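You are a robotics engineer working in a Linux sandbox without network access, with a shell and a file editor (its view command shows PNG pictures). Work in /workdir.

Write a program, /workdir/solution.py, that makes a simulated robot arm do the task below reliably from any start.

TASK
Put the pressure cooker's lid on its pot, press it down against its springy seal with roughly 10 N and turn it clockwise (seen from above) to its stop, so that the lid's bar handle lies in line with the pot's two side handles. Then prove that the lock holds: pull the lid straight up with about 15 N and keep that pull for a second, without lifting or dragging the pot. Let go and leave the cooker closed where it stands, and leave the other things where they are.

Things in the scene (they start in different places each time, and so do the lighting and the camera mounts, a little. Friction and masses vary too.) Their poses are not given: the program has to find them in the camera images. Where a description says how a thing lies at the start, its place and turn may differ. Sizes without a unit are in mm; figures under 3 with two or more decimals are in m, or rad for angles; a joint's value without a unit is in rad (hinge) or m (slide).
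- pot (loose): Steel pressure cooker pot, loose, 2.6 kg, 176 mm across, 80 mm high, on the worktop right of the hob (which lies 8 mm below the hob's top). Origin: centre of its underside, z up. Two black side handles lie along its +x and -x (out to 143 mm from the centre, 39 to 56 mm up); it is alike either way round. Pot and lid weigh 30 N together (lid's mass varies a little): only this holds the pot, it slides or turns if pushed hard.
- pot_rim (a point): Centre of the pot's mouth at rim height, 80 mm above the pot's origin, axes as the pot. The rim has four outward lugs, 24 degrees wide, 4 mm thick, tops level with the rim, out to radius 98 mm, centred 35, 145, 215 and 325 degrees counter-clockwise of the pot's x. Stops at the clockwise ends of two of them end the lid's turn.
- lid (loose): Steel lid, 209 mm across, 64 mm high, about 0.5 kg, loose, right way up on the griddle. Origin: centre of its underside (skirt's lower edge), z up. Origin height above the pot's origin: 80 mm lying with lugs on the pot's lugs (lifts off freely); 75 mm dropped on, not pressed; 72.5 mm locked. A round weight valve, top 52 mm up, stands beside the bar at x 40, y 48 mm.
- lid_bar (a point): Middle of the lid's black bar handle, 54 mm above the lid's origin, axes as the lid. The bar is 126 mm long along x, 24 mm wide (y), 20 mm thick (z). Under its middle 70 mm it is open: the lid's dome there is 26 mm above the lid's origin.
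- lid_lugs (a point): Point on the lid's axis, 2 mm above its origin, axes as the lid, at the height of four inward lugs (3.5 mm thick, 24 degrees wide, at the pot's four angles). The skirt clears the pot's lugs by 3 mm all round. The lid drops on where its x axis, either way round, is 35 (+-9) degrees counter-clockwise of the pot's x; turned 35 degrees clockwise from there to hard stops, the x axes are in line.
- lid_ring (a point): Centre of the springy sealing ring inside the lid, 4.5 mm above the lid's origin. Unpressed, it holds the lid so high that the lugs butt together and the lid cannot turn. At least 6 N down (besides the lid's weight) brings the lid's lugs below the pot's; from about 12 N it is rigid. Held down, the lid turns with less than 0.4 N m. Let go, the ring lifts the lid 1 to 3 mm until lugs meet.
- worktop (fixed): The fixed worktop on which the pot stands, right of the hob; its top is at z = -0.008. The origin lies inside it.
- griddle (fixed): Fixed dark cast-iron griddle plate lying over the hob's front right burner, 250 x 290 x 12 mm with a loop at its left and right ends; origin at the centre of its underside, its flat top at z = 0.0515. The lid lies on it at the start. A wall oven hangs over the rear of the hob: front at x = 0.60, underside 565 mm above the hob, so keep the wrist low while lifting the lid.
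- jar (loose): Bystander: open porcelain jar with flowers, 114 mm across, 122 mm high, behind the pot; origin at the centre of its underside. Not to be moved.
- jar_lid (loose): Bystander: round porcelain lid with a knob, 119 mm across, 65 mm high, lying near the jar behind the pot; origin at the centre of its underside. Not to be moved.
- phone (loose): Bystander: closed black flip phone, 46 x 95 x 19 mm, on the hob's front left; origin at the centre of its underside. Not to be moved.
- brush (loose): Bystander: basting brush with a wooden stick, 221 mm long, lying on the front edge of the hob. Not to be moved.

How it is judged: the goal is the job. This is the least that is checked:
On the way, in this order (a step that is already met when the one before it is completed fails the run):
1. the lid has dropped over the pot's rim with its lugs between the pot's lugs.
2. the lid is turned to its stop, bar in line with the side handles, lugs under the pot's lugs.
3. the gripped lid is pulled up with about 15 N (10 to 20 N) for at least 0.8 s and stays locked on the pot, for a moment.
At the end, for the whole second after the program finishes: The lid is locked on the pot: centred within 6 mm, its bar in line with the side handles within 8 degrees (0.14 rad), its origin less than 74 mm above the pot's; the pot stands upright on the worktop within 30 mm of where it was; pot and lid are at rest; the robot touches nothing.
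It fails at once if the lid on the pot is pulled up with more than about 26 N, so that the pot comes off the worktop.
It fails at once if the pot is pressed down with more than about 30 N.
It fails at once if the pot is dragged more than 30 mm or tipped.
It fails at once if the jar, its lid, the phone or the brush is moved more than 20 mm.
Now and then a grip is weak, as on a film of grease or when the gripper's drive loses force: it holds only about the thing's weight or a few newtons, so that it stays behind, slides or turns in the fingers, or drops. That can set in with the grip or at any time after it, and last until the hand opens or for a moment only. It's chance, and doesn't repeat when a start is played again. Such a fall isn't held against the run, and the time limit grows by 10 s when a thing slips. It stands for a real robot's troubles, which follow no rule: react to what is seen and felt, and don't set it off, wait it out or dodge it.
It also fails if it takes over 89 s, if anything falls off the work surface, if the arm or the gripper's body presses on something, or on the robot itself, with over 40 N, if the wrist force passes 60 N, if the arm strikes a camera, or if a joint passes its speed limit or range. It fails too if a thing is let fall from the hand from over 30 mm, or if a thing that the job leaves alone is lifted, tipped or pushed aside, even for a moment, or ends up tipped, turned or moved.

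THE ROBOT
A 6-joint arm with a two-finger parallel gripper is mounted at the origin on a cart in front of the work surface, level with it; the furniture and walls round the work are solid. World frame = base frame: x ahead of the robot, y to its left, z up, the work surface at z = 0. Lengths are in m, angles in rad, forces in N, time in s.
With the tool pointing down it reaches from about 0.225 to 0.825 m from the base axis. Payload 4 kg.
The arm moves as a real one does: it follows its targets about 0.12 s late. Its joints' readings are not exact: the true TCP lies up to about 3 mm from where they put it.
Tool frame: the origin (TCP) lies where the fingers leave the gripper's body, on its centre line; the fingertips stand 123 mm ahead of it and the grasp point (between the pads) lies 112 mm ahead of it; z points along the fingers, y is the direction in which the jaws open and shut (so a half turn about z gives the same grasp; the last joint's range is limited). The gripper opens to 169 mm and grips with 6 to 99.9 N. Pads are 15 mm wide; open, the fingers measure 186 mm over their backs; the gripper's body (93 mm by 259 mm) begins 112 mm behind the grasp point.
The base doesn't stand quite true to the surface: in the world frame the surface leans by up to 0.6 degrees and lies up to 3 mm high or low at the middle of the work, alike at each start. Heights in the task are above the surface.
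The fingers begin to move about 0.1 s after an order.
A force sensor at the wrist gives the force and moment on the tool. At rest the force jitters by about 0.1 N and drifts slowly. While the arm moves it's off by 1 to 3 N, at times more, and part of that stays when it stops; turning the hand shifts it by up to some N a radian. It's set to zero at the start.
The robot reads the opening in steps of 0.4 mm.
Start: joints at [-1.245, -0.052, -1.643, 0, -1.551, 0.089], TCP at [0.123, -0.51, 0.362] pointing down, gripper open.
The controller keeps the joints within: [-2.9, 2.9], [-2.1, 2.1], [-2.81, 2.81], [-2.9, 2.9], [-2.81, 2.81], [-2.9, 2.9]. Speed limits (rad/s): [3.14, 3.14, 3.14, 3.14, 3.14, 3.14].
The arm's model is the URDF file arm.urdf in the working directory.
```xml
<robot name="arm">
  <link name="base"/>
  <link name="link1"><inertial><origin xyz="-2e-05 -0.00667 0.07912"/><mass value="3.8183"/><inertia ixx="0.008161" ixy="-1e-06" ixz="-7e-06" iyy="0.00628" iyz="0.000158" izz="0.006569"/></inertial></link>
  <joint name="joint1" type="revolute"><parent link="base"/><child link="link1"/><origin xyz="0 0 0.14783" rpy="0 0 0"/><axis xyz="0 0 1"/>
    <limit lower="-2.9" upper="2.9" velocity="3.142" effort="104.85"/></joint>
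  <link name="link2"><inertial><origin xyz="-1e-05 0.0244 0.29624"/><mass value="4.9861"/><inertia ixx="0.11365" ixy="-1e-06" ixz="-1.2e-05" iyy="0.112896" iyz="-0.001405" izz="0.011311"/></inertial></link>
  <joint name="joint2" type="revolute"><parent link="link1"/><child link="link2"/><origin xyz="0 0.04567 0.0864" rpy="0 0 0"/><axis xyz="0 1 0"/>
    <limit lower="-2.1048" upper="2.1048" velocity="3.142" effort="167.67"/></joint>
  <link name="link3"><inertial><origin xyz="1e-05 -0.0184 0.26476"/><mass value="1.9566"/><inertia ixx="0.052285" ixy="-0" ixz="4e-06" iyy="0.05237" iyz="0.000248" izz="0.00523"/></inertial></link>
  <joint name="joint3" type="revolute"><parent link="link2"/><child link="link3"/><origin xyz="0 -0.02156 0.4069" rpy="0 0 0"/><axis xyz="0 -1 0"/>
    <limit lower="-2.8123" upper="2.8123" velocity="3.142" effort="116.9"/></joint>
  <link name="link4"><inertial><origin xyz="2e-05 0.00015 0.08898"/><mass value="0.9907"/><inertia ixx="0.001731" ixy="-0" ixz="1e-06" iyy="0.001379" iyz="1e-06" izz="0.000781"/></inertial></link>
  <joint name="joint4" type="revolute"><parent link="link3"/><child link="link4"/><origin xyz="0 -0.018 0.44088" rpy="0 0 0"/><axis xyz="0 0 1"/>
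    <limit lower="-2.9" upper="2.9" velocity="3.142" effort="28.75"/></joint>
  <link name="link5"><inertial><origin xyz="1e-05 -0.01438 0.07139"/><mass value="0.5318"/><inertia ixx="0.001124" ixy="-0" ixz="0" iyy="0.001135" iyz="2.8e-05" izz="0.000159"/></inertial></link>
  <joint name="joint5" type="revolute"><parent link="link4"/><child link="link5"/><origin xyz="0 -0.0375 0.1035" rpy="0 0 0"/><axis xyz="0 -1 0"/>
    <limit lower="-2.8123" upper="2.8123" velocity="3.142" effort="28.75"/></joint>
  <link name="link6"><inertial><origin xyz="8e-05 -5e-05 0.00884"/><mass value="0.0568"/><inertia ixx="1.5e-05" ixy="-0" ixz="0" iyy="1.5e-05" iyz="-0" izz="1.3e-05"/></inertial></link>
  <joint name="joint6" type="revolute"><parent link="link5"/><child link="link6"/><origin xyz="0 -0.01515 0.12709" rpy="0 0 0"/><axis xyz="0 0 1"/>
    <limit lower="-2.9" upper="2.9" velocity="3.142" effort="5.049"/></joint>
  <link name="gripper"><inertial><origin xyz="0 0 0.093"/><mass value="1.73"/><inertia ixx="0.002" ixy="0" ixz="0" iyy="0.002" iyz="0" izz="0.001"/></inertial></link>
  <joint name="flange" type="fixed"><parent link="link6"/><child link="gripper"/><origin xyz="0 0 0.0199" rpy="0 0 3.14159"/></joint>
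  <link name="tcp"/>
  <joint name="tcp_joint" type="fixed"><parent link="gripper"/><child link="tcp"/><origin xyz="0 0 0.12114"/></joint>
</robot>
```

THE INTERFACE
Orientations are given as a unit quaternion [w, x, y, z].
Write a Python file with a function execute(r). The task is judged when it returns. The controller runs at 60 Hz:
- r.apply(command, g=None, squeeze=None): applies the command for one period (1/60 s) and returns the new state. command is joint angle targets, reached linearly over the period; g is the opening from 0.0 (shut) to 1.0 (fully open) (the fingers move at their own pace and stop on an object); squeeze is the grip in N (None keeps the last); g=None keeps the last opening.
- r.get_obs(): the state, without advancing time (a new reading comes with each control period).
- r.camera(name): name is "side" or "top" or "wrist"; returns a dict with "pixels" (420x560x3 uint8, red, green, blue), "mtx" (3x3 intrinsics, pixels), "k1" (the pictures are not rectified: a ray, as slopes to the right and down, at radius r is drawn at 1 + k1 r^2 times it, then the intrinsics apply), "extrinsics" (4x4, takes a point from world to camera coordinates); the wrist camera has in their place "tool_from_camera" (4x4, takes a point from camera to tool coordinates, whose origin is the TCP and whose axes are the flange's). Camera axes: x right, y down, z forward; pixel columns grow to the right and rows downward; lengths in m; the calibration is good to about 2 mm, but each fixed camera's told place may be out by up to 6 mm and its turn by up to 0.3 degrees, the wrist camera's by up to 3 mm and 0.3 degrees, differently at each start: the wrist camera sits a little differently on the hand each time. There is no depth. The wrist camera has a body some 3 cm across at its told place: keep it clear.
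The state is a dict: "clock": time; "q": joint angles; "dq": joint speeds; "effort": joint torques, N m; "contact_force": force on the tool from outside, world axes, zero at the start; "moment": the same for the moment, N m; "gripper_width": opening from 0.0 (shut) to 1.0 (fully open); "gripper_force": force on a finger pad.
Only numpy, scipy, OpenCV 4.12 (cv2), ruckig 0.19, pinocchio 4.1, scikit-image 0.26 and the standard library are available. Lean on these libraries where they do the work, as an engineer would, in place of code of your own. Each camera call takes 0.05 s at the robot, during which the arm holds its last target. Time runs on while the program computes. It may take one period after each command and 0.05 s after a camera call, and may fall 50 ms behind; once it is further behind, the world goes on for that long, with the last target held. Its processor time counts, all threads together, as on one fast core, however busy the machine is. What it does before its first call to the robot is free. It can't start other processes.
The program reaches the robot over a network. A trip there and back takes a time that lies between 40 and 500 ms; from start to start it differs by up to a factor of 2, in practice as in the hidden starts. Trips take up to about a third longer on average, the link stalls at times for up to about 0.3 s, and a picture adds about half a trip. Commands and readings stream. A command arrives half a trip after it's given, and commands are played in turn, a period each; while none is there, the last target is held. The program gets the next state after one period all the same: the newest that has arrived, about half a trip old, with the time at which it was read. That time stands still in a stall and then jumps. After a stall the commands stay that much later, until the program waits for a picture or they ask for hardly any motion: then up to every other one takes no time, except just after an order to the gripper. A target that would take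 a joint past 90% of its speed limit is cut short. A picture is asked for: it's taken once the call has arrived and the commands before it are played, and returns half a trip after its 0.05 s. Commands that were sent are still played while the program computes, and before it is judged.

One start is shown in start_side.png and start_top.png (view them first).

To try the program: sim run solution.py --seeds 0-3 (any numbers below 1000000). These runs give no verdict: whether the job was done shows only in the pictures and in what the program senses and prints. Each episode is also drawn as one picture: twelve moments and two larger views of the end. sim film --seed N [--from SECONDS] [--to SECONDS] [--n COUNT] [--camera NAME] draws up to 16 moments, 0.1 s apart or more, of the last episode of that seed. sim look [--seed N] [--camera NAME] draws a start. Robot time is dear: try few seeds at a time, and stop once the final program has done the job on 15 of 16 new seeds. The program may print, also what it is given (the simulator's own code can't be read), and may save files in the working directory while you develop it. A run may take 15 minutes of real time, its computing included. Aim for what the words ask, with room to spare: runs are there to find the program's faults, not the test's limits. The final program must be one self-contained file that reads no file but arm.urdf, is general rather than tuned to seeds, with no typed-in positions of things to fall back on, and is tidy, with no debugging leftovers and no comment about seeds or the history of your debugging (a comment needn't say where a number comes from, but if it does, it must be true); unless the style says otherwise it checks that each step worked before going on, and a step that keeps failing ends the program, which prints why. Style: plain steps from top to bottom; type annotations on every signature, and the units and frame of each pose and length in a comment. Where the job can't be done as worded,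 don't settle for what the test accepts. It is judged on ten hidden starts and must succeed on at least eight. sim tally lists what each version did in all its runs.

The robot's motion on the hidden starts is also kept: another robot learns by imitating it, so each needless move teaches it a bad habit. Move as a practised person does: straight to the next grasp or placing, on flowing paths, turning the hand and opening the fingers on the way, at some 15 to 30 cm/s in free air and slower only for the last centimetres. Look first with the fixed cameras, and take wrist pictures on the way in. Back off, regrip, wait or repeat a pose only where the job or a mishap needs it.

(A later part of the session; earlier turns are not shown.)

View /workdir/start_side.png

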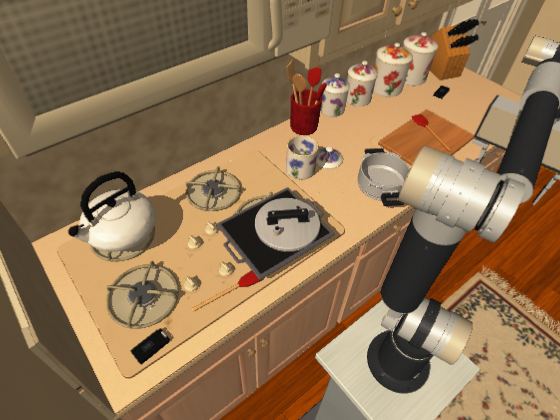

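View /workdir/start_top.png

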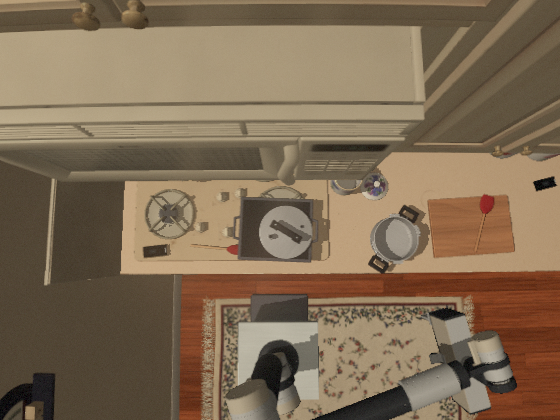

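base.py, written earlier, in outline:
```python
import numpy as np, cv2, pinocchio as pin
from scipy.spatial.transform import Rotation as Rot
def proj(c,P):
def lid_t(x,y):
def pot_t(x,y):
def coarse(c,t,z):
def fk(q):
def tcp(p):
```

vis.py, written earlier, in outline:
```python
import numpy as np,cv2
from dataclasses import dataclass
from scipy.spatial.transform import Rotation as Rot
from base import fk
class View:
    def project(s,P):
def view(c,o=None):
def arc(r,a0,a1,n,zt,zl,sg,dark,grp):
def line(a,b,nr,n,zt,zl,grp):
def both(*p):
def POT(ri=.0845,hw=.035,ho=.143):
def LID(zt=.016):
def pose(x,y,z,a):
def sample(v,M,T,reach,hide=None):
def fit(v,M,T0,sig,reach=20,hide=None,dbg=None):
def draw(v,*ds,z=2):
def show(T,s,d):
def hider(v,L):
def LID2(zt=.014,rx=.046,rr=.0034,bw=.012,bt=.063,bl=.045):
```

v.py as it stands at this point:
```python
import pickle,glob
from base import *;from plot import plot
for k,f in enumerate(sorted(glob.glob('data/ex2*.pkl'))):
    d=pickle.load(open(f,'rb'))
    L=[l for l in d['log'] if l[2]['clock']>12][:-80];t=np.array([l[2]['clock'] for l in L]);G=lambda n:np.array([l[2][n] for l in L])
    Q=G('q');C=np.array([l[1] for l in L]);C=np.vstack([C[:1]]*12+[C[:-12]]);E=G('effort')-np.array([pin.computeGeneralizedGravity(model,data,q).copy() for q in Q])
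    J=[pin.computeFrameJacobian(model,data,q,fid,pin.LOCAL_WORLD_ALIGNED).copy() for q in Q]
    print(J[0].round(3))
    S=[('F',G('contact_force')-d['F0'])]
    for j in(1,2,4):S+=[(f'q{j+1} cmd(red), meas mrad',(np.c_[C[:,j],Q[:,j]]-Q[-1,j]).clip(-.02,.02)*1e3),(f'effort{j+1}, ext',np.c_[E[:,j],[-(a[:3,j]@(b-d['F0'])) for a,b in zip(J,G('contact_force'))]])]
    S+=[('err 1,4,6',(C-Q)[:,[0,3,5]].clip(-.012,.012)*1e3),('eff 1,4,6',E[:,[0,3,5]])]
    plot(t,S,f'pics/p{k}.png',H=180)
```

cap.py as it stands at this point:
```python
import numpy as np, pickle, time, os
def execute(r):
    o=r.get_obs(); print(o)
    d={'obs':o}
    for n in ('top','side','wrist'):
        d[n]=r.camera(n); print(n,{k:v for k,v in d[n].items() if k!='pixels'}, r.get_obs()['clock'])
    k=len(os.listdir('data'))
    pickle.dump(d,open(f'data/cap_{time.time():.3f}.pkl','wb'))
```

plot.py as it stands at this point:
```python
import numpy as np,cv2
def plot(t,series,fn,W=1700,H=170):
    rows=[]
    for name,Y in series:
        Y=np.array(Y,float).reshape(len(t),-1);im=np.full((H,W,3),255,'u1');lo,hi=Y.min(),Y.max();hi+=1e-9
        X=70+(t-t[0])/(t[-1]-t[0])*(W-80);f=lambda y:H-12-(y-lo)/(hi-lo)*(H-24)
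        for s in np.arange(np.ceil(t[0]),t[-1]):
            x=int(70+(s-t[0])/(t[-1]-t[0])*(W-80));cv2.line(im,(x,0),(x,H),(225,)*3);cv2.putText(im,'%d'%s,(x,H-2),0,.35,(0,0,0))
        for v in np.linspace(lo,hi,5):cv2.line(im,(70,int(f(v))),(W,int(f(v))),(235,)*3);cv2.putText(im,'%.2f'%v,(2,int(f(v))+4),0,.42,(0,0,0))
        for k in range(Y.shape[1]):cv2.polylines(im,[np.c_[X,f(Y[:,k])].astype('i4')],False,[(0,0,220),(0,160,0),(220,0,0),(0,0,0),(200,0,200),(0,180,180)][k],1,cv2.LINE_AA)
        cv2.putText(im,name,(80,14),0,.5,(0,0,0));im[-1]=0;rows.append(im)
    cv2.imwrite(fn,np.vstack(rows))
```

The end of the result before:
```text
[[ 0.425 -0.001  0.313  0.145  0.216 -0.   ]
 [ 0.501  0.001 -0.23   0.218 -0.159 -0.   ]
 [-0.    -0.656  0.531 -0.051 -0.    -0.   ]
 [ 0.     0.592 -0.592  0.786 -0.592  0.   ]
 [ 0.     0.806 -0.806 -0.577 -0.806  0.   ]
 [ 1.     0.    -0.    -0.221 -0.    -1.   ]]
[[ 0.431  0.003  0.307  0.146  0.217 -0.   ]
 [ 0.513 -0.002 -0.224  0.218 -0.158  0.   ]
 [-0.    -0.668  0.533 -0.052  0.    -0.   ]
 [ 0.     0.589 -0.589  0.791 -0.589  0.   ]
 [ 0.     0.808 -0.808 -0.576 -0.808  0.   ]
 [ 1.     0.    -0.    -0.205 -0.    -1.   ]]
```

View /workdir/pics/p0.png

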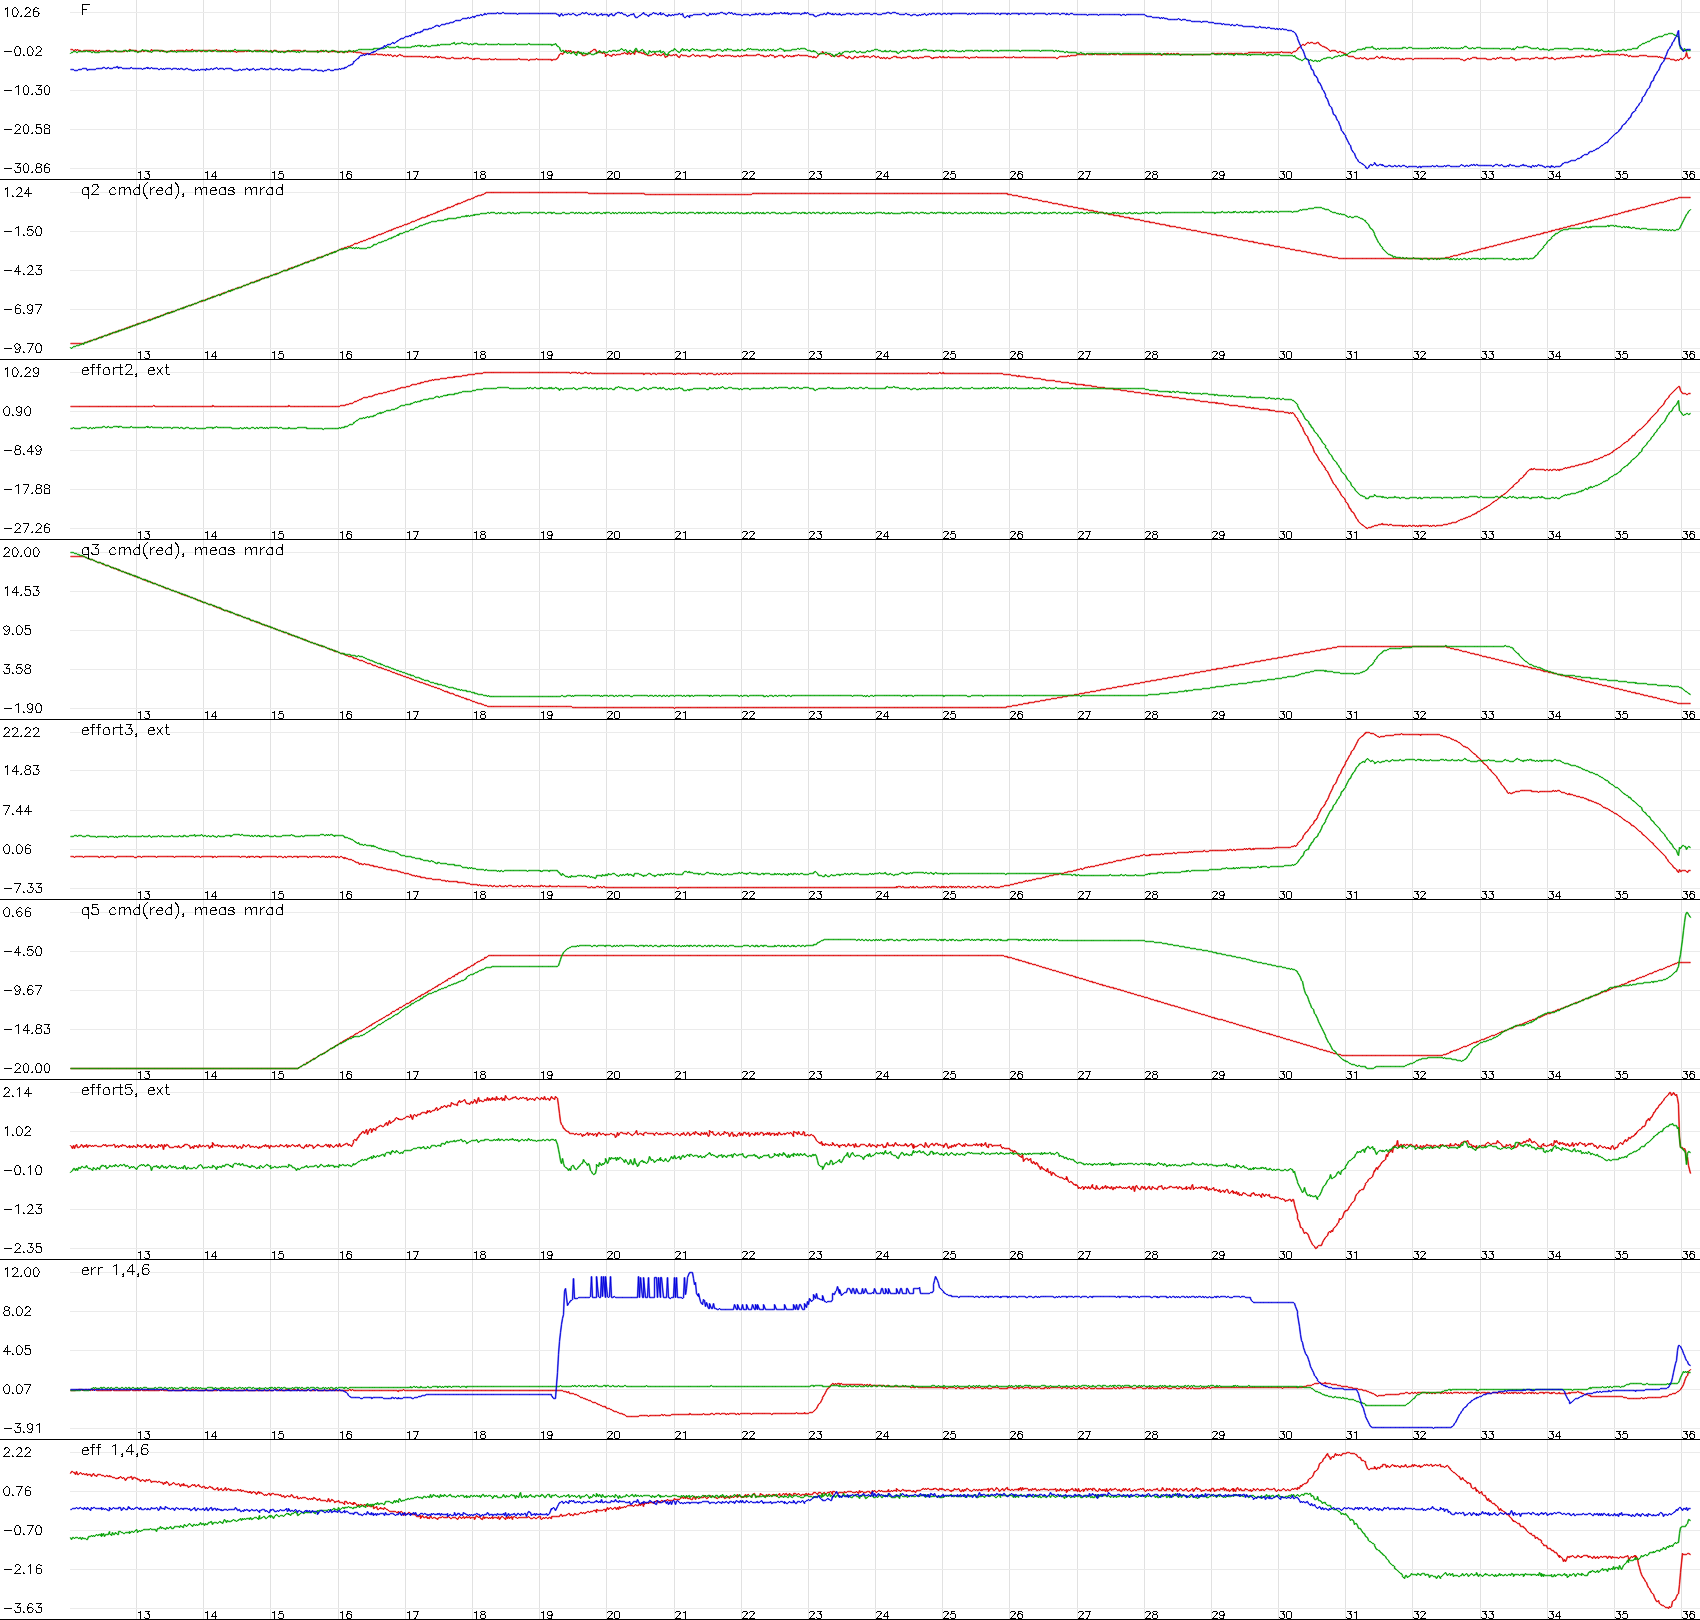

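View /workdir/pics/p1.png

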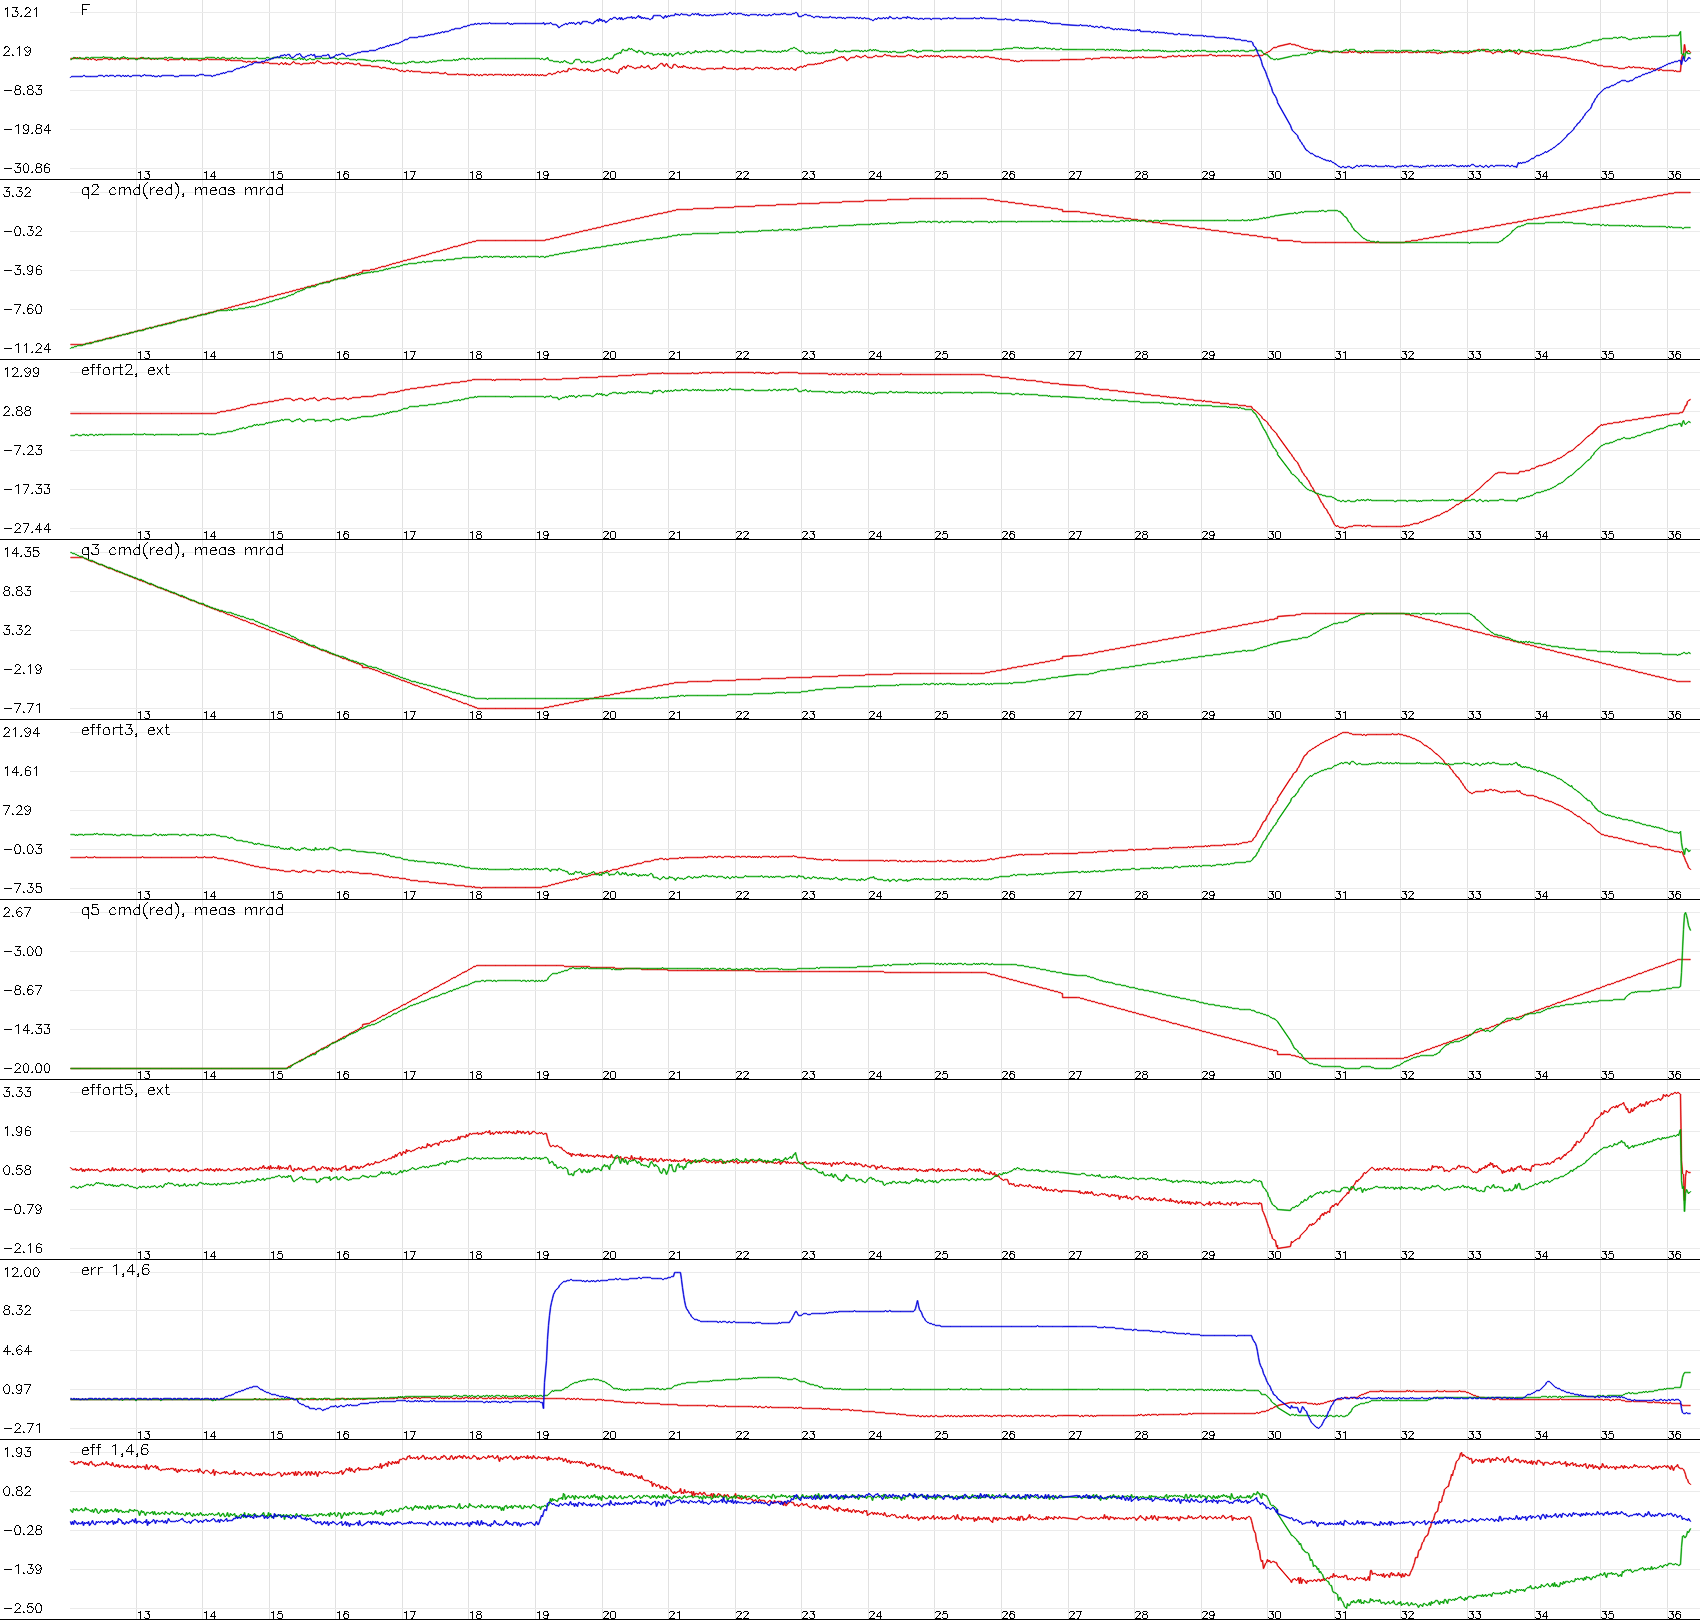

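```bash
cd /workdir; cat > v.py <<'E'
import pickle,glob
from base import *
from vis import *
LM=LID2(.0145,.0475,.0035,.0118,.062,.045);PM=POT2(.084,.036,.1416,.052,.041,.052,.046)
rows=[];SG=[.02,.02,.02,.005,.005,.1]
for k,f in enumerate(sorted(glob.glob('data/ex2*.pkl'))):
    d=pickle.load(open(f,'rb'));V=[view(c,o) for _,c,o in d['pics']];H=[fk(o['q']) for _,c,o in d['pics']]
    a={};b={};L,s=fit(V[2],LM,H[2]@d['G'],[.02,.02,.02,.05,.05,.1],8,dbg=a);print(show(L,s,a));P,s=fit(V[2],PM,d['P'],SG,20,hider(V[2],L),b);print(show(P,s,b))
    im=draw(V[2],a,b);a={};b={}
    L,s=fit(V[3],LM,P@pose(0,0,.0725,-.11),SG,20,dbg=a);print(show(L,s,a));P,s=fit(V[3],PM,L@pose(0,0,-.0725,0),[.002,.002,.002,.005,.005,.1],4,hider(V[3],L),b);print(show(P,s,b))
    rows.append(np.hstack([im[:620],draw(V[3],a,b)[:620]]))
    o=d['pics'][2][2];print(o['clock'],o['dq'].round(4))
    L=[l for l in d['log'] if 30.7<l[2]['clock']<35.7];Q=np.array([l[2]['q'] for l in L]);C=np.array([l[1] for l in L]);E=np.array([l[2]['effort'] for l in L])
    for j in range(6):
        e=(C[:-12,j]-Q[12:,j]);A=np.c_[e,np.cumsum(e)/60,e*0+1,np.arange(len(e))/60];x=np.linalg.lstsq(A,E[12:,j],rcond=None)[0];print(j+1,x.round(2),(A@x-E[12:,j]).std().round(3))
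cv2.imwrite('pics/a.png',np.vstack(rows)[:,:,::-1])
E
python3 v.py
```

View /workdir/pics/a.png

```text
p=[ 466.7 -316.1   95.4] yaw=-115.5 n=[0.07 0.28] s=0.87 sd=[0.14 0.17 0.39] res=[0.02, -0.16, 0.14]
p=[ 501.7 -425.6  -14. ] yaw=28.6 n=[-0.03 -0.03] s=1.00 sd=[0.25 0.28 0.41] res=[0.02, 0.01, 0.02, -0.02]
p=[ 502.7 -426.2   56.1] yaw=22.7 n=[ 0.2  -0.02] s=0.94 sd=[0.19 0.14 0.47] res=[0.03, -0.25, -0.27]
p=[ 502.7 -426.3  -15.9] yaw=22.6 n=[ 0.23 -0.01] s=0.77 sd=[0.66 1.27 1.89] res=[-0.0, 0.19]
8.9083 [-0.0008  0.0003  0.0007  0.0001 -0.0003 -0.0018]
1 [-784.27  199.8     2.61   -1.18] 0.398
2 [ 1.94783e+03  8.77626e+03 -4.53700e+01  2.30000e-01] 0.38
3 [ 1.37989e+03  6.04064e+03  3.06100e+01 -2.20000e-01] 0.274
4 [ 3.65670e+02  1.59026e+03 -8.50000e-01  0.00000e+00] 0.039
5 [ 4.0376e+02  9.9849e+02 -1.4200e+00 -8.0000e-02] 0.2
6 [-1.679e+01  2.712e+01  9.000e-02 -1.000e-02] 0.043
p=[ 484.  -330.1   89.8] yaw=-1.2 n=[ 2.69 -0.31] s=0.85 sd=[0.18 0.14 0.56] res=[0.04, -0.43, 0.22]
p=[ 510.8 -432.9  -14.7] yaw=-36.2 n=[ 0.11 -0.07] s=0.91 sd=[0.22 0.71 0.85] res=[0.03, 0.17, -0.09, 0.24]
p=[ 514.3 -435.1   55.8] yaw=-42.2 n=[-0.14 -0.2 ] s=0.92 sd=[0.17 0.16 0.44] res=[0.01, -0.57, 0.11]
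p=[ 513.1 -433.   -16. ] yaw=-43.0 n=[-0.19 -0.14] s=1.00 sd=[1.   1.07 1.72] res=[-0.11, 0.44]
8.9917 [-0.0002  0.0035  0.0004 -0.0013 -0.0052 -0.0004]
1 [-6.39540e+02  3.04103e+03 -1.70000e+00 -1.50000e-01] 0.306
2 [-305.7  3788.53  -60.52    4.41] 1.275
3 [ 4.90310e+02  2.90728e+03  4.29200e+01 -2.38000e+00] 1.072
4 [ 7.4660e+01  8.8929e+02 -2.9600e+00  1.0000e-01] 0.058
5 [ 3.7320e+02  5.1172e+02 -8.5000e-01  1.6000e-01] 0.209
6 [ 3.5910e+01  1.0141e+02 -1.2000e-01  4.0000e-02] 0.038
```

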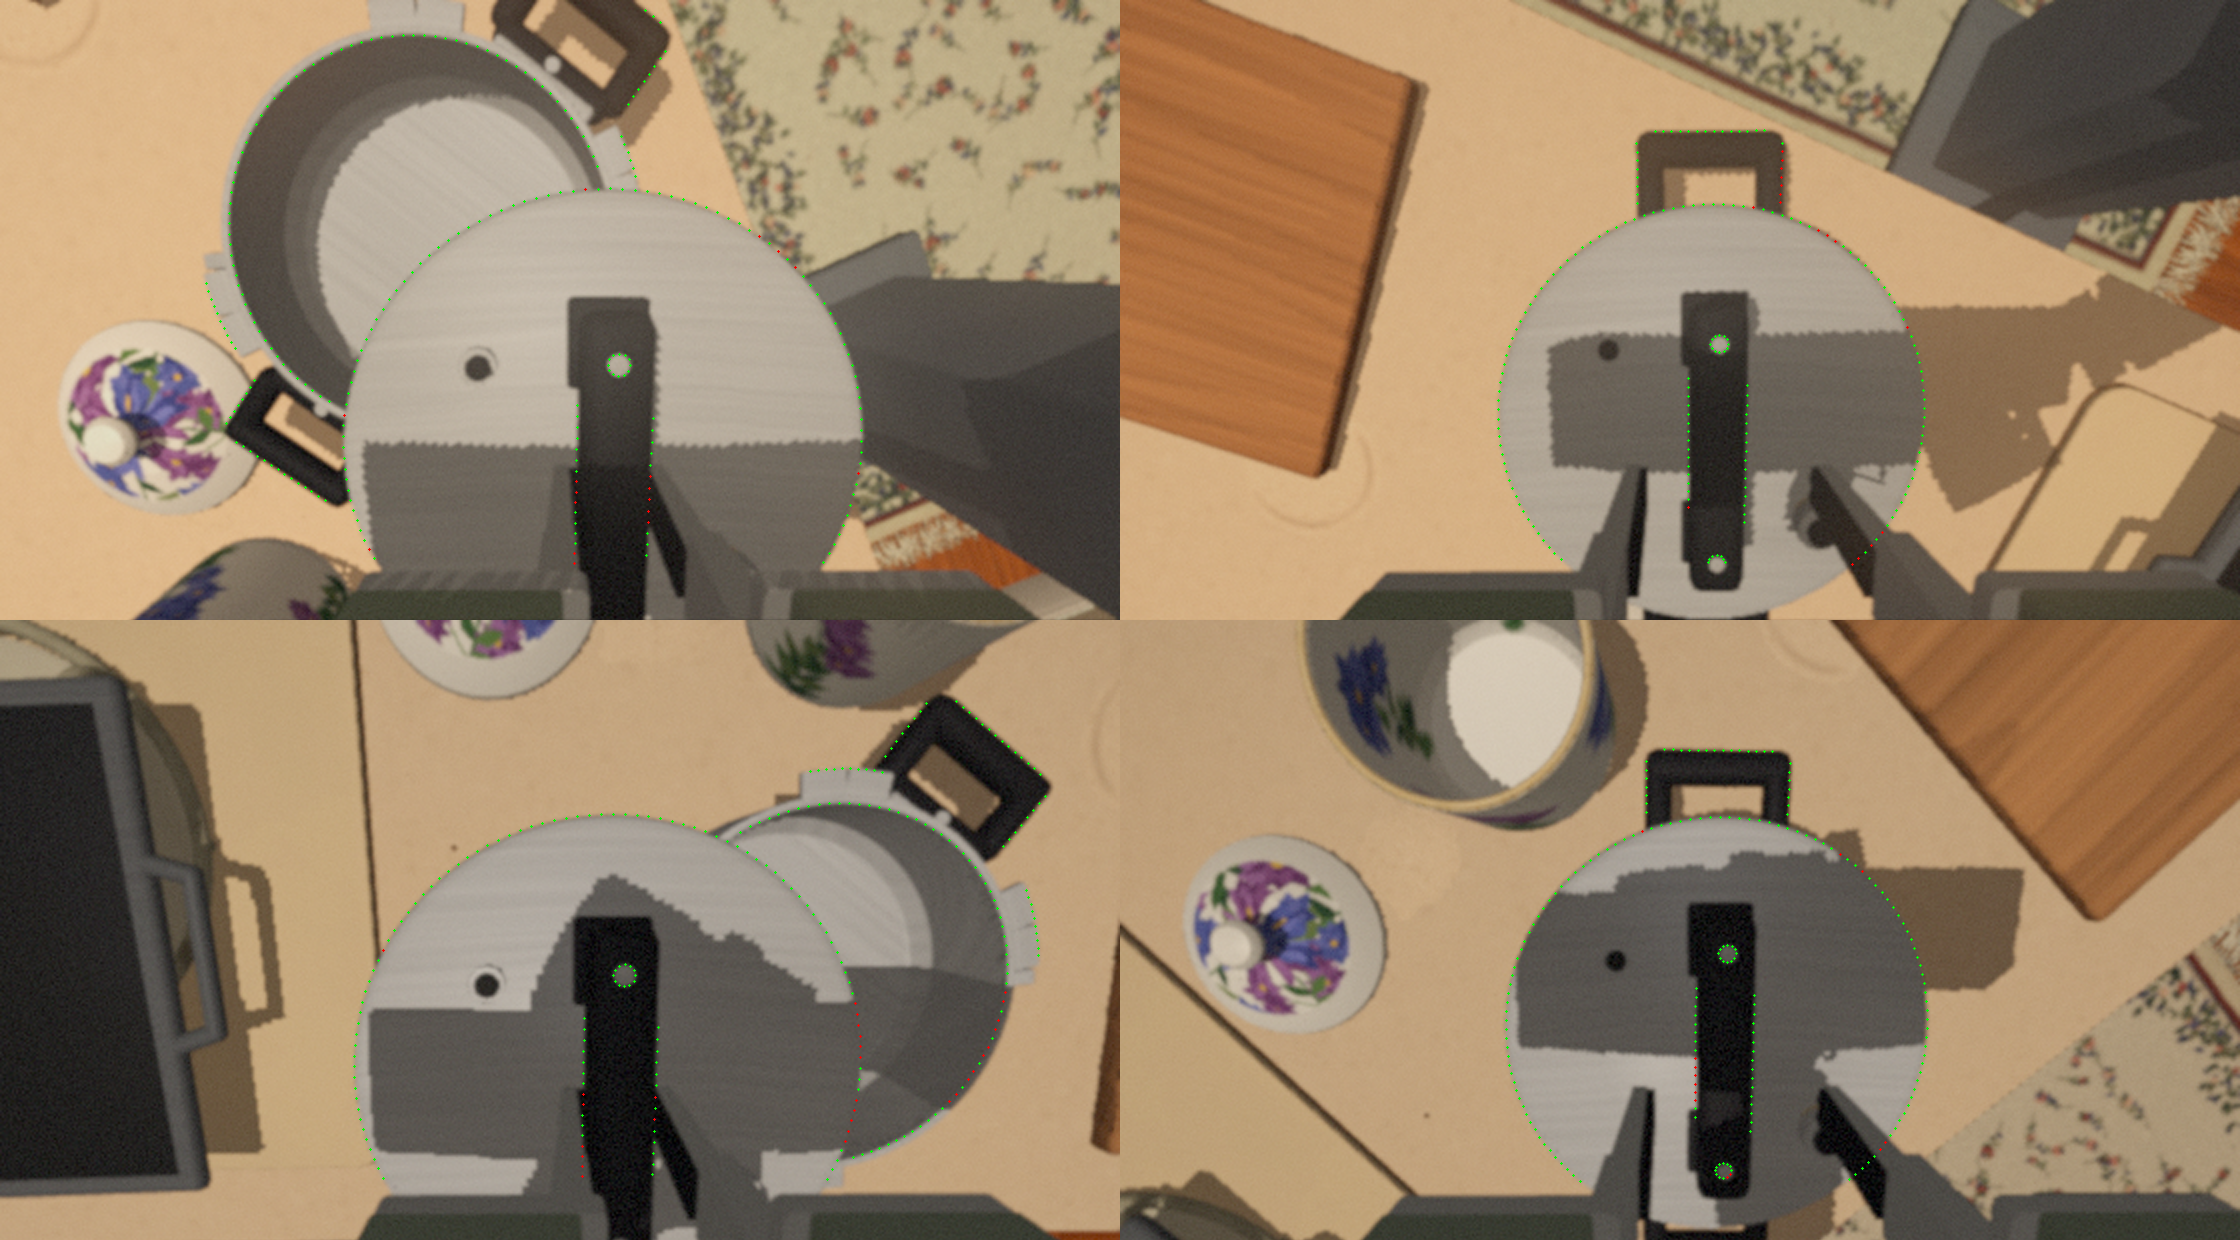

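```bash
cd /workdir; sim run cap.py --seeds 4-15 >/dev/null; cat > v.py <<'E'
import pickle,glob
from base import *;from plot import plot
ims=[]
for f in sorted(glob.glob('data/cap*.pkl')):
    d=pickle.load(open(f,'rb'))
    Y,X=np.meshgrid(np.arange(.2,-.65,-.002),np.arange(.8,.3,-.002))
    uv=proj(d['side'],np.dstack([X,Y,X*0+.112])).astype('f4')
    im=cv2.remap(d['side']['pixels'],uv[...,0],uv[...,1],cv2.INTER_CUBIC)
    im[::50,::3]=(0,255,255);im[::3,::50]=(0,255,255);ims.append(im)
cv2.imwrite('pics/a.png',np.vstack([np.hstack(ims[i:i+4]) for i in range(0,16,4)])[:,:,::-1])
d=pickle.load(open('data/ex2_0.064.pkl','rb'))
L=[l for l in d['log'] if 4<l[2]['clock']<10];t=np.array([l[2]['clock'] for l in L]);G=lambda n:np.array([l[2][n] for l in L])
plot(t,[('z',[fk(q)[2,3] for q in G('q')]),('F',G('contact_force')),('M',G('moment')),('gf',G('gripper_force')),('w',G('gripper_width').clip(0,.16)*169)],'pics/b.png',W=1200,H=150)
E
python3 v.py
```

View /workdir/pics/a.png

View /workdir/pics/b.png

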